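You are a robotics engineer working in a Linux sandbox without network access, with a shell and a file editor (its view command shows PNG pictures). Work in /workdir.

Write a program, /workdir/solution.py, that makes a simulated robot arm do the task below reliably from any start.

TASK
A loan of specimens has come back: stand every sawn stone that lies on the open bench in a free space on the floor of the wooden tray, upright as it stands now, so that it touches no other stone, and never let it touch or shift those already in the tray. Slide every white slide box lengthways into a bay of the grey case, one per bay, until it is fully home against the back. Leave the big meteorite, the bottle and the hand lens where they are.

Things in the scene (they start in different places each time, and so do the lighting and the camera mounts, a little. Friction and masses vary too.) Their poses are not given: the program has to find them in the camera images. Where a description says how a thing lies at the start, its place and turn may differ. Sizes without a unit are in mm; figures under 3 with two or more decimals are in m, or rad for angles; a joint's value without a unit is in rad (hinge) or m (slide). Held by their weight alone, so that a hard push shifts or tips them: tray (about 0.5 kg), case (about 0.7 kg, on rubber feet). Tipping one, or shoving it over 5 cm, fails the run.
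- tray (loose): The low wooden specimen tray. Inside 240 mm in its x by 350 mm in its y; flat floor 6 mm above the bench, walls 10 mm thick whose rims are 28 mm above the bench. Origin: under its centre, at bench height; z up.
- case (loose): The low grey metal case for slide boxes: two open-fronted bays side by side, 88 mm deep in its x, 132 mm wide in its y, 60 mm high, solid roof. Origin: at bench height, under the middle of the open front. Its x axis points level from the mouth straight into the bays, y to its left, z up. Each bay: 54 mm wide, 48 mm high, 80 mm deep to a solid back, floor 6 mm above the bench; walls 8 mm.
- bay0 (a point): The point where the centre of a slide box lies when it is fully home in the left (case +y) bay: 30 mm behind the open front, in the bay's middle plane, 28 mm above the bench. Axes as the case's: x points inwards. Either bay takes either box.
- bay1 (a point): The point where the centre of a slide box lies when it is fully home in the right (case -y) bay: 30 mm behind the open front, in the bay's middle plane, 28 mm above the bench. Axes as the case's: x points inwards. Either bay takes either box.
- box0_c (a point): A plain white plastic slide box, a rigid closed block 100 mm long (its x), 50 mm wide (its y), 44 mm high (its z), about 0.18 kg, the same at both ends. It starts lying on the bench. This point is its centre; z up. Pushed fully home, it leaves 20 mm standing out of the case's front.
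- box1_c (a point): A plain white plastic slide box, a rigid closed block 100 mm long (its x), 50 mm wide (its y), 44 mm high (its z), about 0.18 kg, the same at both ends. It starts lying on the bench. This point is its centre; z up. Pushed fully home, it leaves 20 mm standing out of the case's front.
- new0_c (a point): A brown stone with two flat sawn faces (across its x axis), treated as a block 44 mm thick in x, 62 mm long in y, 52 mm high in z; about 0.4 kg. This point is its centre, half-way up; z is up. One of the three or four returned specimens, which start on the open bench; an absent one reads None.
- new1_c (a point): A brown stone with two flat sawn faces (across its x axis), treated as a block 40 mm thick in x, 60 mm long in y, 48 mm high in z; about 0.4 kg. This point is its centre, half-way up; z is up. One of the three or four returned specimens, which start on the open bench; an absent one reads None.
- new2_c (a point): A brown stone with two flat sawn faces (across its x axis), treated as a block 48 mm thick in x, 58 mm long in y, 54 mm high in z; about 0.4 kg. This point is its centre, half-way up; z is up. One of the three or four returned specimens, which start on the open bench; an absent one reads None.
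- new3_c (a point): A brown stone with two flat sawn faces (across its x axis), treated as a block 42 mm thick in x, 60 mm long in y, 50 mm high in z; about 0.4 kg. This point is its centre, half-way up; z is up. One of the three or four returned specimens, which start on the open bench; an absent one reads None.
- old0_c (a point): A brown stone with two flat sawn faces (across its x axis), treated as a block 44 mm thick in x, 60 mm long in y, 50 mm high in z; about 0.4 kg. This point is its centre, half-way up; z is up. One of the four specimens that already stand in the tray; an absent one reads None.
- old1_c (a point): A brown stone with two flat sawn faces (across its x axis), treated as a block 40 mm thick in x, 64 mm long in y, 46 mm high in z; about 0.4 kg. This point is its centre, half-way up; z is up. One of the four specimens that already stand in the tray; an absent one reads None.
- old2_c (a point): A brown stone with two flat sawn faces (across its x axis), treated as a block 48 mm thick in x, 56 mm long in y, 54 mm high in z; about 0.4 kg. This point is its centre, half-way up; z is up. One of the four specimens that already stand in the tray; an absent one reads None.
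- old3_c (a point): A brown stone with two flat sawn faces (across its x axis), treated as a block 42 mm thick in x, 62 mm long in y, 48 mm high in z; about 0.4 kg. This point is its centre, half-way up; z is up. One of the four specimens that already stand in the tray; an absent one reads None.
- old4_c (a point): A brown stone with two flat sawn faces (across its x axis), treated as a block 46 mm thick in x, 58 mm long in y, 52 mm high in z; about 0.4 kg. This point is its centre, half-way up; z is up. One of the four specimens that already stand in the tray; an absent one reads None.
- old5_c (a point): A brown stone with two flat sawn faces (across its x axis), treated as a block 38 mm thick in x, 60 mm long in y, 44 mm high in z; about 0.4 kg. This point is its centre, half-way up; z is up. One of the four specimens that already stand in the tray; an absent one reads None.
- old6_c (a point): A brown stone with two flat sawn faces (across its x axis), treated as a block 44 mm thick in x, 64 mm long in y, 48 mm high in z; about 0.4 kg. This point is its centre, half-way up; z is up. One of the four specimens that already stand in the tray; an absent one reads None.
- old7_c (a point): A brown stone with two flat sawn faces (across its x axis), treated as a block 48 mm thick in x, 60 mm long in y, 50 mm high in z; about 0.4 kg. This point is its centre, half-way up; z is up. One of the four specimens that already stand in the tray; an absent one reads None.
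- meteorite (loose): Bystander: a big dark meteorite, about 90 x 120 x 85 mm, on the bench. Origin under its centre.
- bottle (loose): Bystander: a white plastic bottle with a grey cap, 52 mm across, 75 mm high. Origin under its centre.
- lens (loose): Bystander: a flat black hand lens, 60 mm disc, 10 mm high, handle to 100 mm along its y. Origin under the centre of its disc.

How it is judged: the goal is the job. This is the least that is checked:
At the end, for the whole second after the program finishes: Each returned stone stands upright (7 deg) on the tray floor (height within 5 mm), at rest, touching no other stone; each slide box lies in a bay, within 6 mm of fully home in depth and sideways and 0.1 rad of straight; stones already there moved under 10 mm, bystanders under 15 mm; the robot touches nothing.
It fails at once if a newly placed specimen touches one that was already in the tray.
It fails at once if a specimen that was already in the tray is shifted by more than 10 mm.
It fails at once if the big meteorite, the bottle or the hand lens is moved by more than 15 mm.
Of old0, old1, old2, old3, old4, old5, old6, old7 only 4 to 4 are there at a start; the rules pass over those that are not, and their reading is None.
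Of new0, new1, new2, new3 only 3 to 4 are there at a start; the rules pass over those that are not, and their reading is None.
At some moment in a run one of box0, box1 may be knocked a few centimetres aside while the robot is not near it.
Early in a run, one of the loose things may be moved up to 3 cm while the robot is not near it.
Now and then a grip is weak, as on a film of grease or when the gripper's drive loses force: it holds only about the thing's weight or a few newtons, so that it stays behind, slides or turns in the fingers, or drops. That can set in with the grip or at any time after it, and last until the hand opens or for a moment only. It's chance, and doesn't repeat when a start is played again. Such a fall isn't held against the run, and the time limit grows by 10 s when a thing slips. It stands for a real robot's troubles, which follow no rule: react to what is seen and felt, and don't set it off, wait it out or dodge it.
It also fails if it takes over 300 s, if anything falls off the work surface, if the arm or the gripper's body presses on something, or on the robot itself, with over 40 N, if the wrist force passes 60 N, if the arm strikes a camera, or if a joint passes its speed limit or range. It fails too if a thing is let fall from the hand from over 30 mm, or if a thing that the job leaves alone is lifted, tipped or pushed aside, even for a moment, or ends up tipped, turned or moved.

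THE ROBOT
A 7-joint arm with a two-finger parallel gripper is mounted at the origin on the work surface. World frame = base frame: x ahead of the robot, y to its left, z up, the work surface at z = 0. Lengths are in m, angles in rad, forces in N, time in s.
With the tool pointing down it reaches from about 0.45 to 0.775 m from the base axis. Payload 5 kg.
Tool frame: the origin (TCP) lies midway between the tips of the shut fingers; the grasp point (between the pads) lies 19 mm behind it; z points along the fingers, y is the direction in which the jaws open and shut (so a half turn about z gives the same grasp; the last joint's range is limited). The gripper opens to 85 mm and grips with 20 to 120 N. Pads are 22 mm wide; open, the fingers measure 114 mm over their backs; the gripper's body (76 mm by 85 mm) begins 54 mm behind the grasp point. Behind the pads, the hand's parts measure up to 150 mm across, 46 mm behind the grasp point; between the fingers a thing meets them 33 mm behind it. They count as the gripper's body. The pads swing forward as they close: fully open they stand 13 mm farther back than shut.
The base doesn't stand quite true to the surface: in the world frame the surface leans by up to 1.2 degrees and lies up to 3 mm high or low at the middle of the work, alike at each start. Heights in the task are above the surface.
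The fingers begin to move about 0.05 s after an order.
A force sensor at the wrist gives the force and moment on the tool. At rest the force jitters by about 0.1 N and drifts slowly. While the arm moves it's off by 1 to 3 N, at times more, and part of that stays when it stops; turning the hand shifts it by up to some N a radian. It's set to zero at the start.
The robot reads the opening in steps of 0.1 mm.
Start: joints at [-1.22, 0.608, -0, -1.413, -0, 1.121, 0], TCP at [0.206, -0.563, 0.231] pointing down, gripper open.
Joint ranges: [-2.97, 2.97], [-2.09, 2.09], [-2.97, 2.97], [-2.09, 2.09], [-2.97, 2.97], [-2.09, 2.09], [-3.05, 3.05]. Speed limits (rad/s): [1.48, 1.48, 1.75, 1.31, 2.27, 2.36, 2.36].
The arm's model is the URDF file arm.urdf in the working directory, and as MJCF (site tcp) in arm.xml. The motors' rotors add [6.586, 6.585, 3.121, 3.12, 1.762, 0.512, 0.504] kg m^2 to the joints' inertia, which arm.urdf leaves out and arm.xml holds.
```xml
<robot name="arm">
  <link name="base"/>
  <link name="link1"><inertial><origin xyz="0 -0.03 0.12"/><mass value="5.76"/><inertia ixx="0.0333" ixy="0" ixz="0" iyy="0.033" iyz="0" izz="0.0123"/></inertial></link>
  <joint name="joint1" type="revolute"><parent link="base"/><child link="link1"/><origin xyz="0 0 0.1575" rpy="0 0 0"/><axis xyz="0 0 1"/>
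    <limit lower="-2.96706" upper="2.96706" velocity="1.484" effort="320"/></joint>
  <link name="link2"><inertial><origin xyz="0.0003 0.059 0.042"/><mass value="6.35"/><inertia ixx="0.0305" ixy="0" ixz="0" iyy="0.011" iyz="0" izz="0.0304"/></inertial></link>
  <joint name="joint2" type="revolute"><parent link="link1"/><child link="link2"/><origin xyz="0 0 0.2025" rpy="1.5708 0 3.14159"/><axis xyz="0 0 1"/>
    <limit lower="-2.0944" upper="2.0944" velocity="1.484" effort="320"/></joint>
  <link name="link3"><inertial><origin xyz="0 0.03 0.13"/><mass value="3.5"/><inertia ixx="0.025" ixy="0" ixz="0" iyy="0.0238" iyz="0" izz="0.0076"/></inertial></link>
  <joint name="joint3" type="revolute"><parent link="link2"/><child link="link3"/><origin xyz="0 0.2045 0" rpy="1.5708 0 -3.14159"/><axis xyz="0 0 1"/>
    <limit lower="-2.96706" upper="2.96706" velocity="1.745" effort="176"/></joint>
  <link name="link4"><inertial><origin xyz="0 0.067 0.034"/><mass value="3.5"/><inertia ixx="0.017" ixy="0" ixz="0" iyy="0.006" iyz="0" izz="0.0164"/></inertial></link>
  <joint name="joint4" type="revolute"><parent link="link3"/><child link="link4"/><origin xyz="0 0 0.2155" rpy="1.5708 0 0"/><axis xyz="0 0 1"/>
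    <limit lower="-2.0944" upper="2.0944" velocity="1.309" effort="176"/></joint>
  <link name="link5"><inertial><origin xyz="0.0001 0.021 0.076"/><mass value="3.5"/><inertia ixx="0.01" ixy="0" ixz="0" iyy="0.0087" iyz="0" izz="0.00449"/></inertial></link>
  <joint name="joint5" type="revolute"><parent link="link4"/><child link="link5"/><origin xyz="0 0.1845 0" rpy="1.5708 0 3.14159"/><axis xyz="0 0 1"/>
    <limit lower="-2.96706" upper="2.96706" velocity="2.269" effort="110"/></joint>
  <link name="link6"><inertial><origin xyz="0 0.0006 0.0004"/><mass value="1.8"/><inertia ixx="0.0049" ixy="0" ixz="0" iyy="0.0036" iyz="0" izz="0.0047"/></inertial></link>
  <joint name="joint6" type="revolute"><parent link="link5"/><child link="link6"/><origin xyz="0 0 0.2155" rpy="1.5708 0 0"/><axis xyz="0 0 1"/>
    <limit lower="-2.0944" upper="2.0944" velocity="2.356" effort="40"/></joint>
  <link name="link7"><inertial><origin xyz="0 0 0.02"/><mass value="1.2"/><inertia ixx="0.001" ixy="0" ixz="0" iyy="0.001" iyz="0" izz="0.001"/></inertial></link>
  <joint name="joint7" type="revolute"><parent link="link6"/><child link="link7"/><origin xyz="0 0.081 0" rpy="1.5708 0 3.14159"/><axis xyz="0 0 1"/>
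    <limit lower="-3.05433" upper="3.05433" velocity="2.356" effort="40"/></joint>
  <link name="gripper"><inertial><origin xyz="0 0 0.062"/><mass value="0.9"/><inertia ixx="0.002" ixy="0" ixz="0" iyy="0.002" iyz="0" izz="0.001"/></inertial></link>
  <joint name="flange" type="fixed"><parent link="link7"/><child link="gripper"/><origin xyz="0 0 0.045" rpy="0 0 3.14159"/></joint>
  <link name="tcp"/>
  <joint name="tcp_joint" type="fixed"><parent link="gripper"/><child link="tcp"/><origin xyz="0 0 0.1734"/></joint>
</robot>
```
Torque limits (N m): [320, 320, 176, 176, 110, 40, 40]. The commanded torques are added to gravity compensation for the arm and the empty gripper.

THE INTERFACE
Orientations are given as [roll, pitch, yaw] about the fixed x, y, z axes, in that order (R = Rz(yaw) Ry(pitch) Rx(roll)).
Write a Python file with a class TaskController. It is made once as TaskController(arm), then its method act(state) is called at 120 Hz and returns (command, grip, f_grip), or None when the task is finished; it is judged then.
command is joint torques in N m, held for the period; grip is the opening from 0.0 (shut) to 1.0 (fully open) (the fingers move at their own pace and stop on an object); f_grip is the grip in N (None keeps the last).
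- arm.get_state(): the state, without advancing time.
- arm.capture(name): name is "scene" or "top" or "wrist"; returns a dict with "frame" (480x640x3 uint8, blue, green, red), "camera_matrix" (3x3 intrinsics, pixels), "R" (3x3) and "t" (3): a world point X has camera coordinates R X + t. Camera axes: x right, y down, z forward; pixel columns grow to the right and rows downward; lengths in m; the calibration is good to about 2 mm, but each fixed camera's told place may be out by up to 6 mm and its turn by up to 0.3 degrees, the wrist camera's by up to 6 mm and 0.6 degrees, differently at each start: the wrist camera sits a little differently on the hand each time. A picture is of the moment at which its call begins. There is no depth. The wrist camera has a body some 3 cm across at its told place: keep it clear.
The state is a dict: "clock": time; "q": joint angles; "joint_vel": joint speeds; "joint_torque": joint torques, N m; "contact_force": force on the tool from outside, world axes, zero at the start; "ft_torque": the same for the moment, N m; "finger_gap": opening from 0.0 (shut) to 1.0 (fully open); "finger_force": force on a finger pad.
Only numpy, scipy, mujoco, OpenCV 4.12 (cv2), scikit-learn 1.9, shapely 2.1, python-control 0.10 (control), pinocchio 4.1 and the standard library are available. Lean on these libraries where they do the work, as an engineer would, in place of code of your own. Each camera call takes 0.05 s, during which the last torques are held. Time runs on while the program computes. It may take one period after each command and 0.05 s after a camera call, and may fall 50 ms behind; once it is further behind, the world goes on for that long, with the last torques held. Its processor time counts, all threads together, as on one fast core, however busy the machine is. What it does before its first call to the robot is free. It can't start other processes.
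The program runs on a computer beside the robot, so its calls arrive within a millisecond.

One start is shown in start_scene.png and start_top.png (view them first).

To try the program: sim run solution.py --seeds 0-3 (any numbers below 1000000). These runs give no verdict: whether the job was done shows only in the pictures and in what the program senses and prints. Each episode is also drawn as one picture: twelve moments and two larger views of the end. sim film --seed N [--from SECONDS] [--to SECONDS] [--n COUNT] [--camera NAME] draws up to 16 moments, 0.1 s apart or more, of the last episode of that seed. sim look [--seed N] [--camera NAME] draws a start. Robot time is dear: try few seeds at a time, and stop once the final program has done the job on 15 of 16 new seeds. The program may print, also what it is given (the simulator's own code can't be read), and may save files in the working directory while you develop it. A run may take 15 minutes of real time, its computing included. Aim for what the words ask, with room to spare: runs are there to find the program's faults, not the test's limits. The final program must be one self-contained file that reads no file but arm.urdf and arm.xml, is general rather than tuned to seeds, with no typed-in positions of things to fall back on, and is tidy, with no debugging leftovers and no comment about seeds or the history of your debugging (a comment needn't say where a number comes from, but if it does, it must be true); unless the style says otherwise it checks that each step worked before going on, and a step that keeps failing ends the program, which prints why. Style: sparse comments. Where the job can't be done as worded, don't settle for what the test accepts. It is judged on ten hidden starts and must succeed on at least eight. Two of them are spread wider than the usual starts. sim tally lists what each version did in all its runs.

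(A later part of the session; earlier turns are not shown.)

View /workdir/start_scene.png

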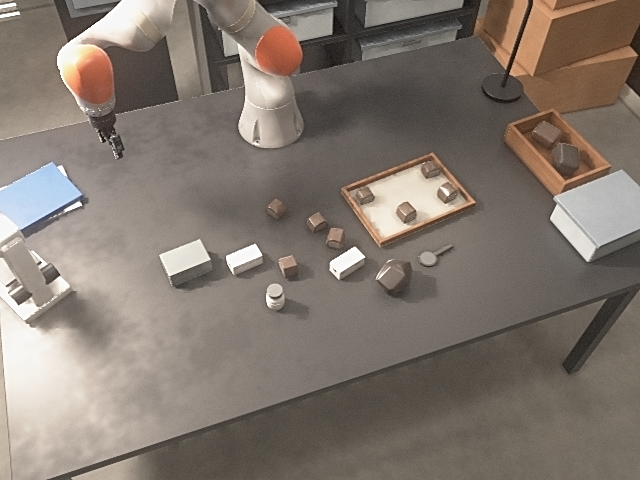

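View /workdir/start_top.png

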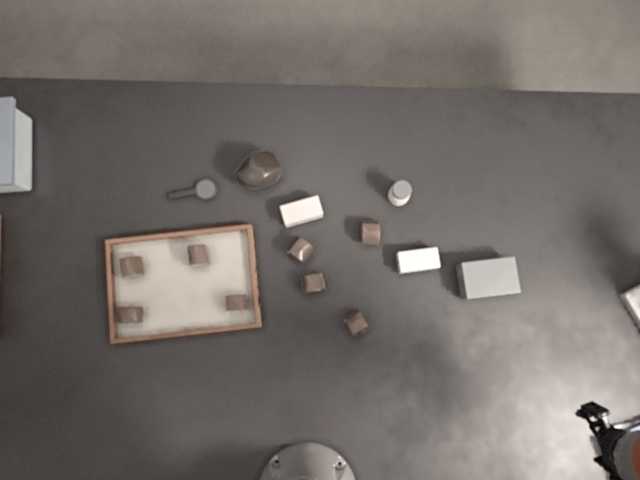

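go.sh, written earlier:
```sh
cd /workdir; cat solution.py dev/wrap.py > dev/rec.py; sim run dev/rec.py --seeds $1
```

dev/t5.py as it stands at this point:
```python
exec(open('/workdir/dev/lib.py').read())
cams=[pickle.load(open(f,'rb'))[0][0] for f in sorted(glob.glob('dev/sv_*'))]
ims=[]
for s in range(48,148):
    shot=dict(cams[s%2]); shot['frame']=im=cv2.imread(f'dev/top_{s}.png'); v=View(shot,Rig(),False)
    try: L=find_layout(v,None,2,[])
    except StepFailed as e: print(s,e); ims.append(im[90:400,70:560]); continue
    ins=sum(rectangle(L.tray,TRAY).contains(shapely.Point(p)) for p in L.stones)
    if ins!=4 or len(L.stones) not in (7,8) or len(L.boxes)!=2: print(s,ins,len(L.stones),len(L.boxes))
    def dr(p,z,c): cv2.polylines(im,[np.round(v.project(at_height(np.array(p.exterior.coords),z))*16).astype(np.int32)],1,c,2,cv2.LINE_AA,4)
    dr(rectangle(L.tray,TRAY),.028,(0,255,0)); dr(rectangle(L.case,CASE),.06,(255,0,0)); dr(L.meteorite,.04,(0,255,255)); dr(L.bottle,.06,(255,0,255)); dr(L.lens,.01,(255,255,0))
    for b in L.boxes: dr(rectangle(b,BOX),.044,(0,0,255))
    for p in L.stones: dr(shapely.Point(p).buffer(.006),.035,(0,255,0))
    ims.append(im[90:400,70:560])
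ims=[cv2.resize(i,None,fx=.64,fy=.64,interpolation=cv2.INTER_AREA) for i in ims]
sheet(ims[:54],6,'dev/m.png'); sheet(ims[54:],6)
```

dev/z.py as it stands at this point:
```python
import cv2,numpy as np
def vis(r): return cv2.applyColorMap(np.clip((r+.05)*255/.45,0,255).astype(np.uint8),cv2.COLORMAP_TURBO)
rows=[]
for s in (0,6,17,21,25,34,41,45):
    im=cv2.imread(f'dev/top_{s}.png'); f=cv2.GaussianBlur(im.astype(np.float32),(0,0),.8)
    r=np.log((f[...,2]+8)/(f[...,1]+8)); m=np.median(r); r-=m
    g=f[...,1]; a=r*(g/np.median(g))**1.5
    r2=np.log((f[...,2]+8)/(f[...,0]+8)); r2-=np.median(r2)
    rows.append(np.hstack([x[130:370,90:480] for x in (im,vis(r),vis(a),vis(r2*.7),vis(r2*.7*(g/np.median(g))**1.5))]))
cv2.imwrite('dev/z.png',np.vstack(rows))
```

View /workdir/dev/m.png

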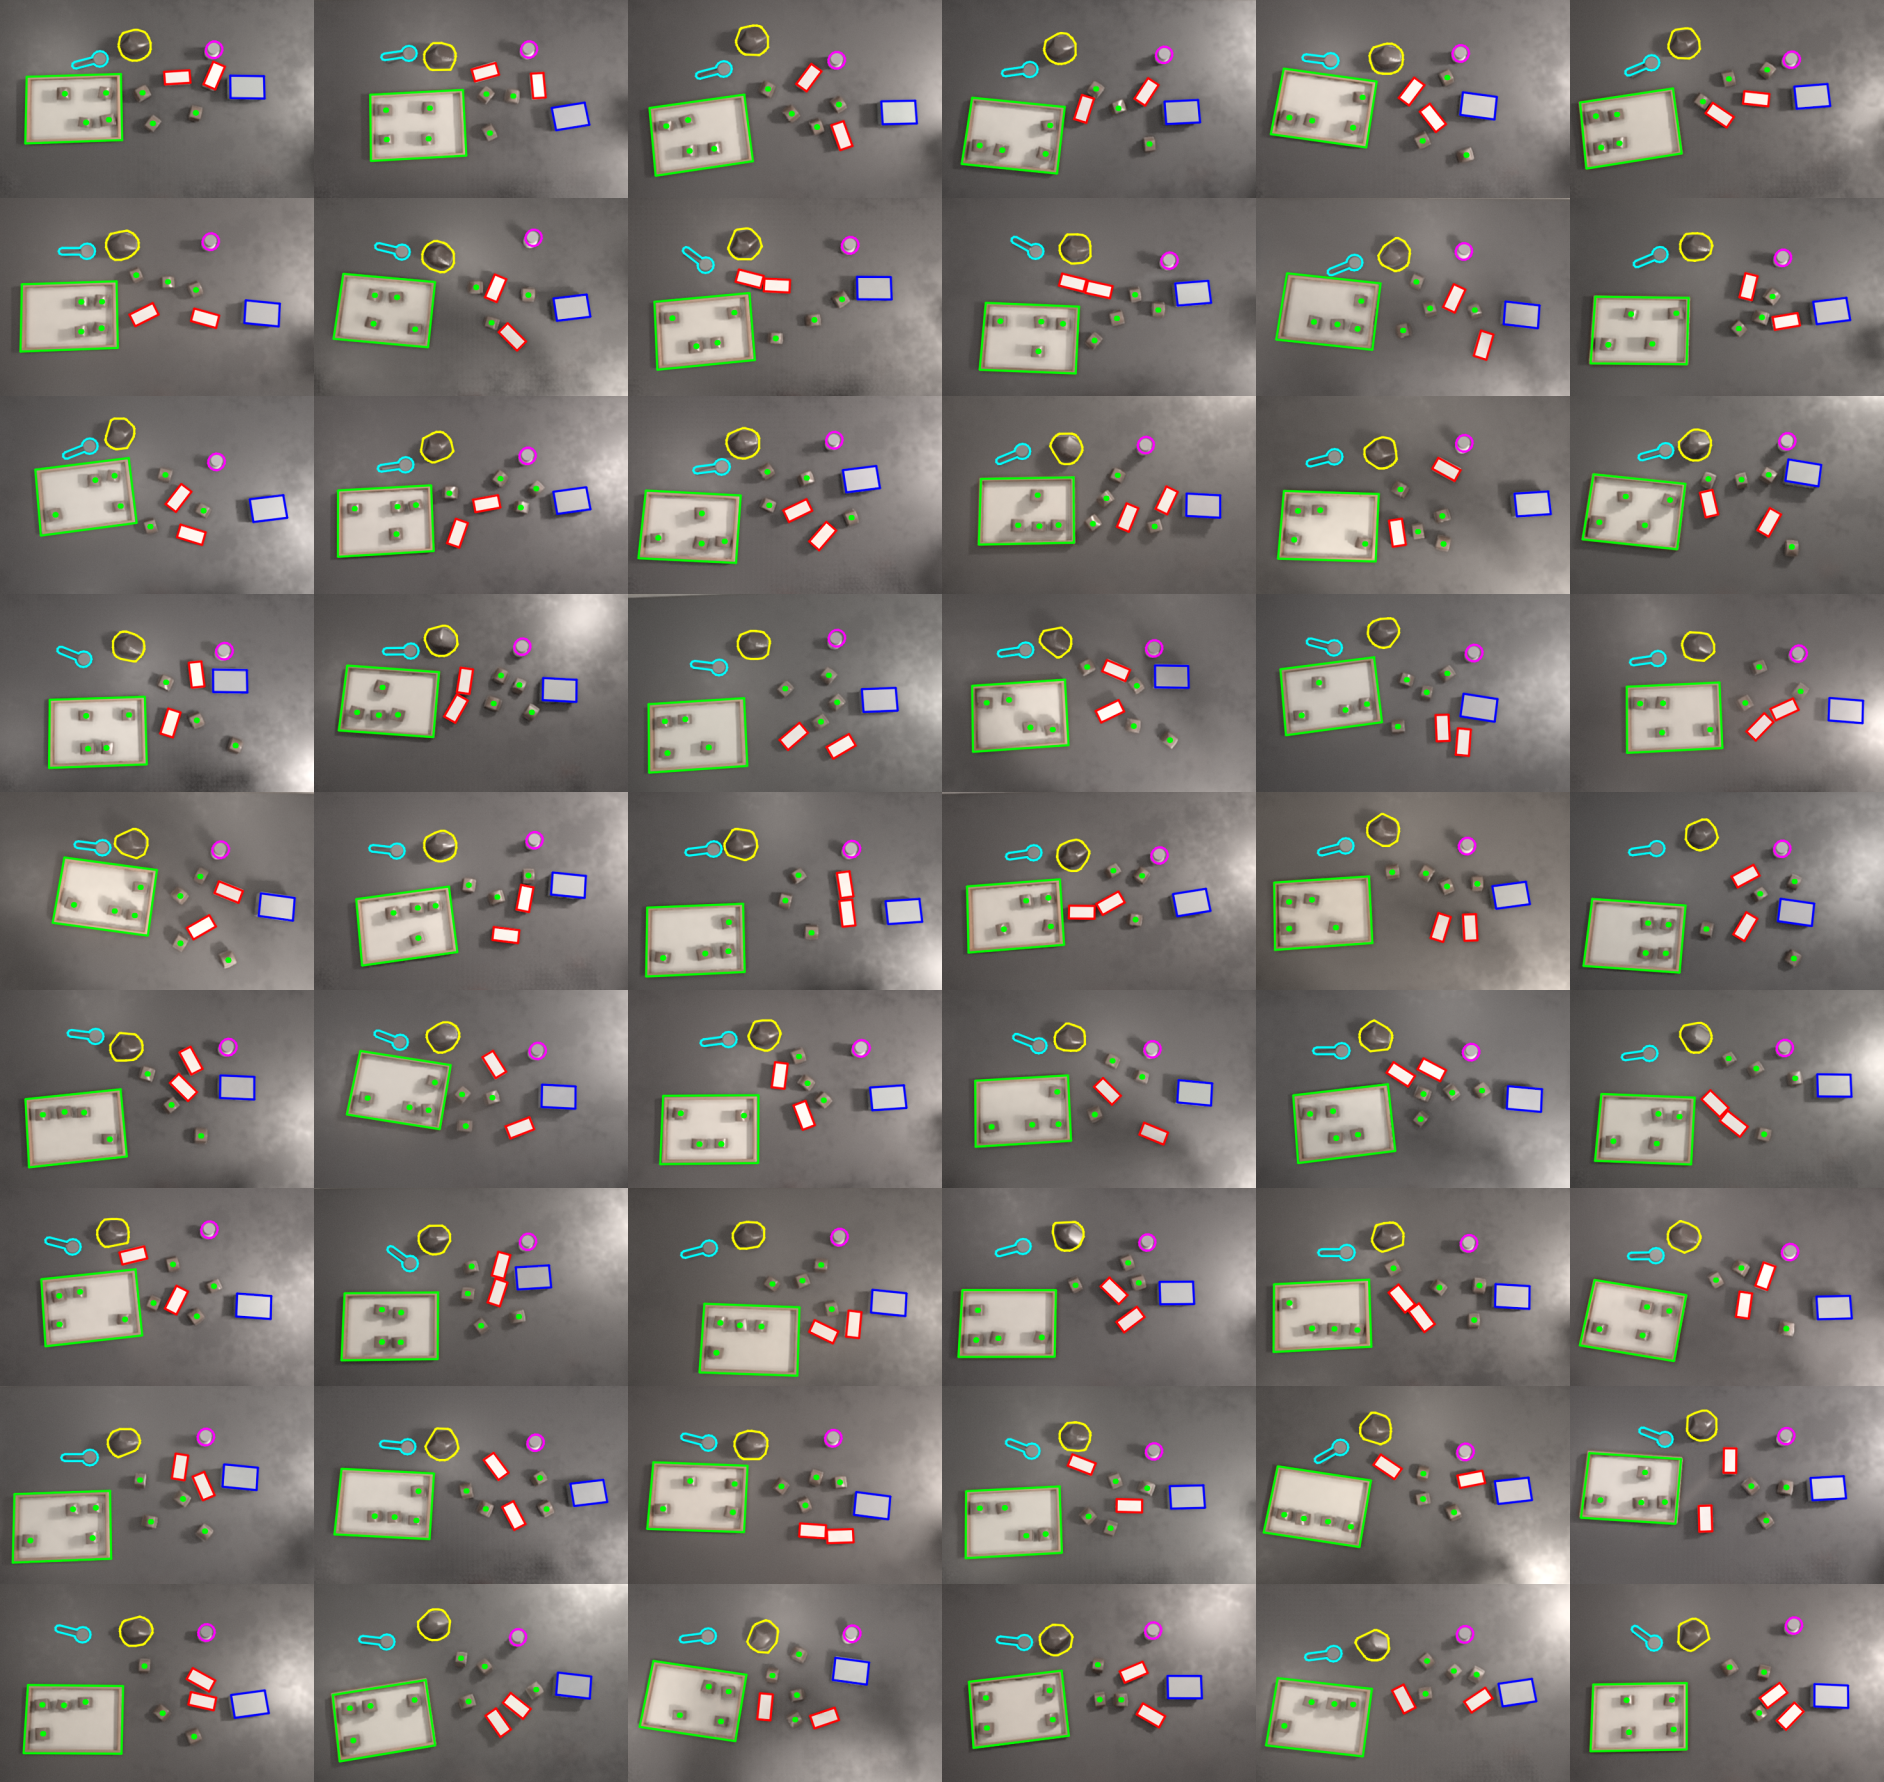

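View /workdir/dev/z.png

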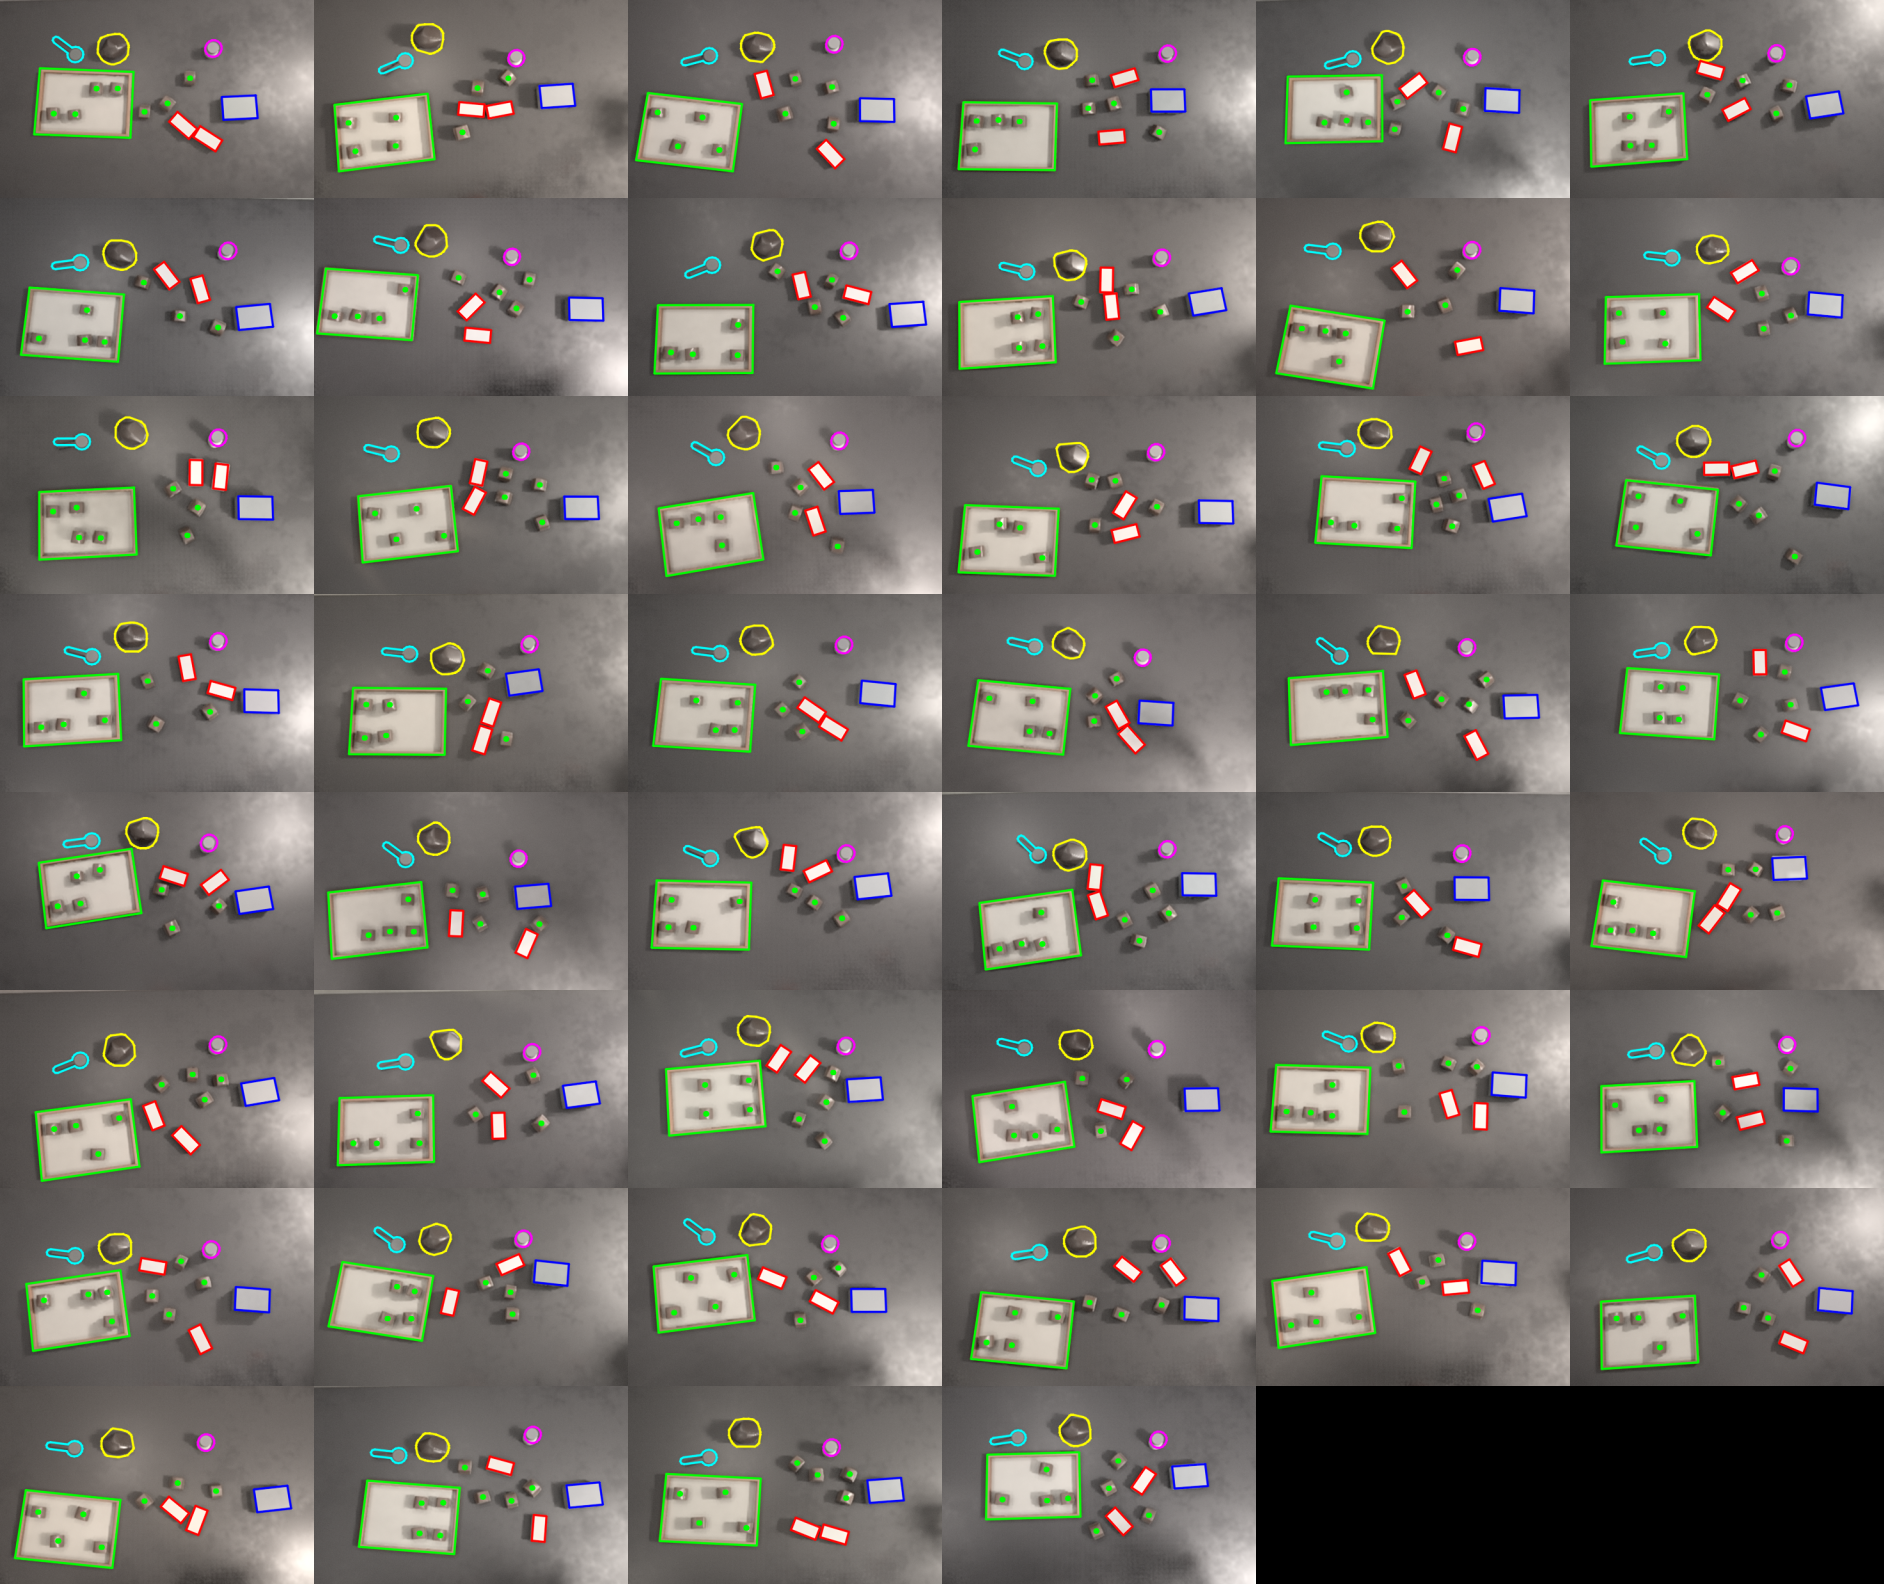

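```bash
cd /workdir; cat > dev/t6.py <<'E'
exec(open('/workdir/dev/lib.py').read())
cams=[pickle.load(open(f,'rb'))[0][0] for f in sorted(glob.glob('dev/sv_*'))]
out=[]
for s in range(148):
    shot=dict(cams[0]); shot['frame']=cv2.imread(f'dev/top_{s}.png'); L=find_layout(View(shot,Rig(),False),None,2,[])
    T=TaskController(None); T.layout=L; T.tray=L.tray; T.case=L.case; st=L.stones; ins=[p for p in st if T.floor_at(p)]; L.stones=ins
    g=[T.box_grasp(b) for b in L.boxes]
    pl=free_places(L.tray,[rectangle(np.r_[p,L.tray[2]],(.052,.064)) for p in ins],[L.meteorite],len(st)-4)
    out.append((s,[(round(x.room*1000),round(x.shift*1000),x.z) for x in g],round(1000*min(p[0] for p in pl)),round(np.hypot(*offset(L.case,-.143,.031)[:2]),3),round(min(np.hypot(*p[:2]) for p in L.boxes+[q for q in st if not T.floor_at(q)]),3)))
for k in (lambda o:min(x[0] for x in o[1]),lambda o:o[2],lambda o:o[3],lambda o:o[4]):
    for o in sorted(out,key=k)[:9 if k(out[0])==min(x[0] for x in out[0][1]) else 4]: print(o)
    print()
E
OMP_NUM_THREADS=1 python dev/t6.py
```

```text
(56, [(5, 0, 0.012), (11, 0, 0.012)], 21, np.float64(0.592), np.float64(0.443))
(63, [(11, 0, 0.012), (5, 0, 0.012)], 26, np.float64(0.563), np.float64(0.493))
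(70, [(8, 0, 0.012), (5, 0, 0.012)], 22, np.float64(0.46), np.float64(0.462))
(90, [(5, 0, 0.012), (11, 0, 0.012)], 16, np.float64(0.571), np.float64(0.46))
(96, [(5, 24, 0.012), (6, 0, 0.012)], 28, np.float64(0.517), np.float64(0.426))
(117, [(5, 0, 0.012), (11, 0, 0.012)], 21, np.float64(0.582), np.float64(0.468))
(144, [(11, 0, 0.012), (6, -36, 0.012)], 20, np.float64(0.598), np.float64(0.495))
(7, [(11, 0, 0.012), (7, -36, 0.012)], 30, np.float64(0.585), np.float64(0.482))
(14, [(11, 0, 0.012), (7, 0, 0.012)], 22, np.float64(0.588), np.float64(0.494))

(86, [(11, 0, 0.012), (11, 0, 0.012)], 8, np.float64(0.543), np.float64(0.459))
(107, [(8, -36, 0.028), (11, 0, 0.012)], 12, np.float64(0.576), np.float64(0.563))
(132, [(11, 0, 0.012), (11, 0, 0.012)], 13, np.float64(0.6), np.float64(0.424))
(57, [(11, 0, 0.012), (7, 0, 0.012)], 14, np.float64(0.592), np.float64(0.435))

(123, [(10, 0, 0.012), (8, -12, 0.012)], 26, np.float64(0.427), np.float64(0.446))
(42, [(11, 0, 0.012), (11, 0, 0.012)], 22, np.float64(0.441), np.float64(0.444))
(77, [(11, 0, 0.012), (11, 0, 0.012)], 24, np.float64(0.444), np.float64(0.438))
(70, [(8, 0, 0.012), (5, 0, 0.012)], 22, np.float64(0.46), np.float64(0.462))

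(72, [(11, 0, 0.012), (11, 0, 0.012)], 16, np.float64(0.584), np.float64(0.414))
(147, [(11, 0, 0.012), (11, 0, 0.012)], 20, np.float64(0.6), np.float64(0.423))
(21, [(11, 0, 0.012), (11, 0, 0.012)], 25, np.float64(0.516), np.float64(0.424))
(132, [(11, 0, 0.012), (11, 0, 0.012)], 13, np.float64(0.6), np.float64(0.424))
```

```bash
cd /workdir; rm dev/r20*; time bash dev/go.sh 72,86,107,123 | grep -v -E "patch_contrast|held_box|box_at_bay None"
```

```text
seed 72: ran (180.21 s, 2.6 s of it while the program computed)
  peaks (forces smoothed over 0.04 s; joint_speed as a share of its limit): {'wrist_N': 17.57, 'joint_speed': 0.78}
  printed:
      2.7 measure_rectangle FAILED the wrist camera does not see the outline it was sent to measure
      12.5 fit_rig (array([ 0.0048,  0.0018, -0.0078,  0.001 , -0.0013, -0.0057, -0.0193, -0.0009, -0.0007]), 0.56)
      23.0 free_places [0.0193 0.028  0.03   0.0269]
      23.2 plan_carry (149, np.float64(0.075))
      41.4 free_places [0.026  0.026  0.0193]
      41.5 plan_carry (111, np.float64(0.075))
      59.1 free_places [0.0229 0.0193]
      59.2 plan_carry (135, np.float64(0.075))
    63 s: the grip is weak; setting the load down to grip it again
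      69.2 free_places [0.0229 0.0193]
      69.4 plan_carry (135, np.float64(0.075))
      89.5 free_places [0.0229]
      89.6 plan_carry (147, np.float64(0.075))
      110.2 plan_carry (58, np.float64(0.016))
    114 s: the grip is weak; setting the load down to grip it again
      120.2 plan_carry (58, np.float64(0.016))
      130.1 box_at_bay [-0.0107 -0.0003  0.0009]
      139.9 box_at_bay [ 0.054  -0.001  -0.0011]
      147.0 box_at_bay [ 0.0797 -0.0012 -0.004 ]
      150.0 plan_carry (68, np.float64(0.016))
      160.9 box_at_bay [ 0.0799 -0.0012 -0.0037]
      160.9 box_at_bay [-0.0105  0.0003 -0.0003]
      170.5 box_at_bay [ 0.0797 -0.0013 -0.0064]
      170.5 box_at_bay [ 0.0537 -0.0001  0.0065]
      177.5 box_at_bay [ 0.0797 -0.0013 -0.006 ]
      177.5 box_at_bay [ 0.0794 -0.0002  0.0043]
    Done after 179 s.
    dev/r2181487
seed 86: ran (155.05 s, 2.01 s of it while the program computed)
  peaks (forces smoothed over 0.04 s; joint_speed as a share of its limit): {'wrist_N': 16.12, 'joint_speed': 0.79}
  printed:
      12.7 fit_rig (array([ 0.0013, -0.0072,  0.0021, -0.0005,  0.0014, -0.0029, -0.0182, -0.0015, -0.0015]), 0.62)
      22.4 free_places [0.0105 0.0095 0.0089 0.009 ]
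      22.5 plan_carry (134, np.float64(0.075))
      41.7 free_places [0.0095 0.0088 0.009 ]
      41.8 plan_carry (66, np.float64(0.075))
      60.1 free_places [0.0095 0.009 ]
      60.2 plan_carry (68, np.float64(0.059))
      78.2 free_places [0.009]
      78.3 plan_carry (55, np.float64(0.043))
      95.8 plan_carry (21, np.float64(0.016))
      104.6 box_at_bay [-0.0105 -0.0007 -0.001 ]
      114.5 box_at_bay [ 0.0541 -0.0007  0.0035]
      121.5 box_at_bay [ 0.0797 -0.0008 -0.0078]
      124.7 plan_carry (63, np.float64(0.065))
      135.7 box_at_bay [ 0.0798 -0.0008 -0.0095]
      135.7 box_at_bay [-0.0103  0.0001  0.0016]
      145.3 box_at_bay [ 0.0795 -0.0009 -0.0098]
      145.3 box_at_bay [0.0544 0.0004 0.0056]
      152.3 box_at_bay [ 0.0795 -0.0007 -0.0056]
      152.3 box_at_bay [ 0.0796  0.     -0.0059]
    Done after 154 s.
    dev/r2178827
seed 107: ran (172.97 s, 3.03 s of it while the program computed)
  peaks (forces smoothed over 0.04 s; joint_speed as a share of its limit): {'wrist_N': 13.9, 'joint_speed': 0.79}
  printed:
      12.7 fit_rig (array([ 0.0037, -0.0041, -0.0085,  0.0018, -0.0002,  0.0007, -0.0208,  0.0014,  0.0006]), 0.19)
      24.5 free_places [0.0176 0.02   0.03   0.0285]
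      24.7 plan_carry (132, np.float64(0.043))
      43.4 free_places [0.0176 0.02   0.03  ]
      43.6 plan_carry (140, np.float64(0.043))
      62.0 free_places [0.0176 0.02  ]
      62.2 plan_carry (110, np.float64(0.075))
    66 s: the grip is weak; setting the load down to grip it again
      72.5 free_places [0.0176 0.02  ]
      72.7 plan_carry (111, np.float64(0.075))
      91.2 free_places [0.02]
      91.4 plan_carry (111, np.float64(0.043))
      111.3 plan_carry (72, np.float64(0.016))
    115 s: the grip is weak; setting the load down to grip it again
      121.8 plan_carry (72, np.float64(0.016))
      132.2 box_at_bay [-0.0096 -0.0004  0.0009]
      142.0 box_at_bay [ 0.0544 -0.0004  0.0038]
      149.2 box_at_bay [ 0.08   -0.0004 -0.0004]
    152 s: there is no room for the fingers beside a box
      153.9 box_at_bay [ 0.0801 -0.0002  0.0002]
    157 s: there is no room for the fingers beside a box
      158.7 box_at_bay [ 0.0801 -0.0007 -0.0023]
    162 s: there is no room for the fingers beside a box
      163.4 box_at_bay [ 0.0801 -0.0001  0.0066]
    167 s: there is no room for the fingers beside a box
      168.2 box_at_bay [ 0.0802 -0.0004 -0.0035]
    172 s: there is no room for the fingers beside a box
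    Giving up in next_box: it keeps failing.
    dev/r2180677
seed 123: ran (139.77 s, 1.68 s of it while the program computed)
  peaks (forces smoothed over 0.04 s; joint_speed as a share of its limit): {'wrist_N': 21.5, 'joint_speed': 0.78}
  printed:
      12.9 fit_rig (array([ 0.002 ,  0.0012, -0.0049, -0.0012,  0.0013, -0.0029, -0.0189, -0.0005, -0.0006]), 0.19)
      23.8 free_places [0.03  0.028 0.03 ]
      24.0 plan_carry (91, np.float64(0.075))
      42.2 free_places [0.028  0.0279]
      42.3 plan_carry (73, np.float64(0.075))
      59.3 free_places [0.028]
      59.4 plan_carry (57, np.float64(0.043))
      77.8 plan_carry (14, np.float64(0.016))
      88.2 box_at_bay [-0.0107 -0.0003 -0.0015]
      98.0 box_at_bay [ 0.054  -0.0005  0.0005]
      105.3 box_at_bay [ 0.0797 -0.0006 -0.0006]
      108.7 plan_carry (60, np.float64(0.065))
      120.0 box_at_bay [ 0.0798 -0.0008 -0.0066]
      120.0 box_at_bay [-0.0106  0.0003  0.0008]
      129.7 box_at_bay [ 0.0795 -0.0007 -0.0042]
      129.7 box_at_bay [0.0537 0.0005 0.0107]
      136.9 box_at_bay [ 0.0795 -0.0005 -0.0018]
      136.9 box_at_bay [0.0796 0.0005 0.0095]
    Done after 138 s.
    dev/r2176352
seed 72 drawn, picture: /workdir/pics/film_15_72.png
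seed 86 drawn, picture: /workdir/pics/film_15_86.png
seed 107 drawn, picture: /workdir/pics/film_15_107.png
seed 123 drawn, picture: /workdir/pics/film_15_123.png
4 run

real	3m40.781s
user	0m0.031s
sys	0m0.023s
```

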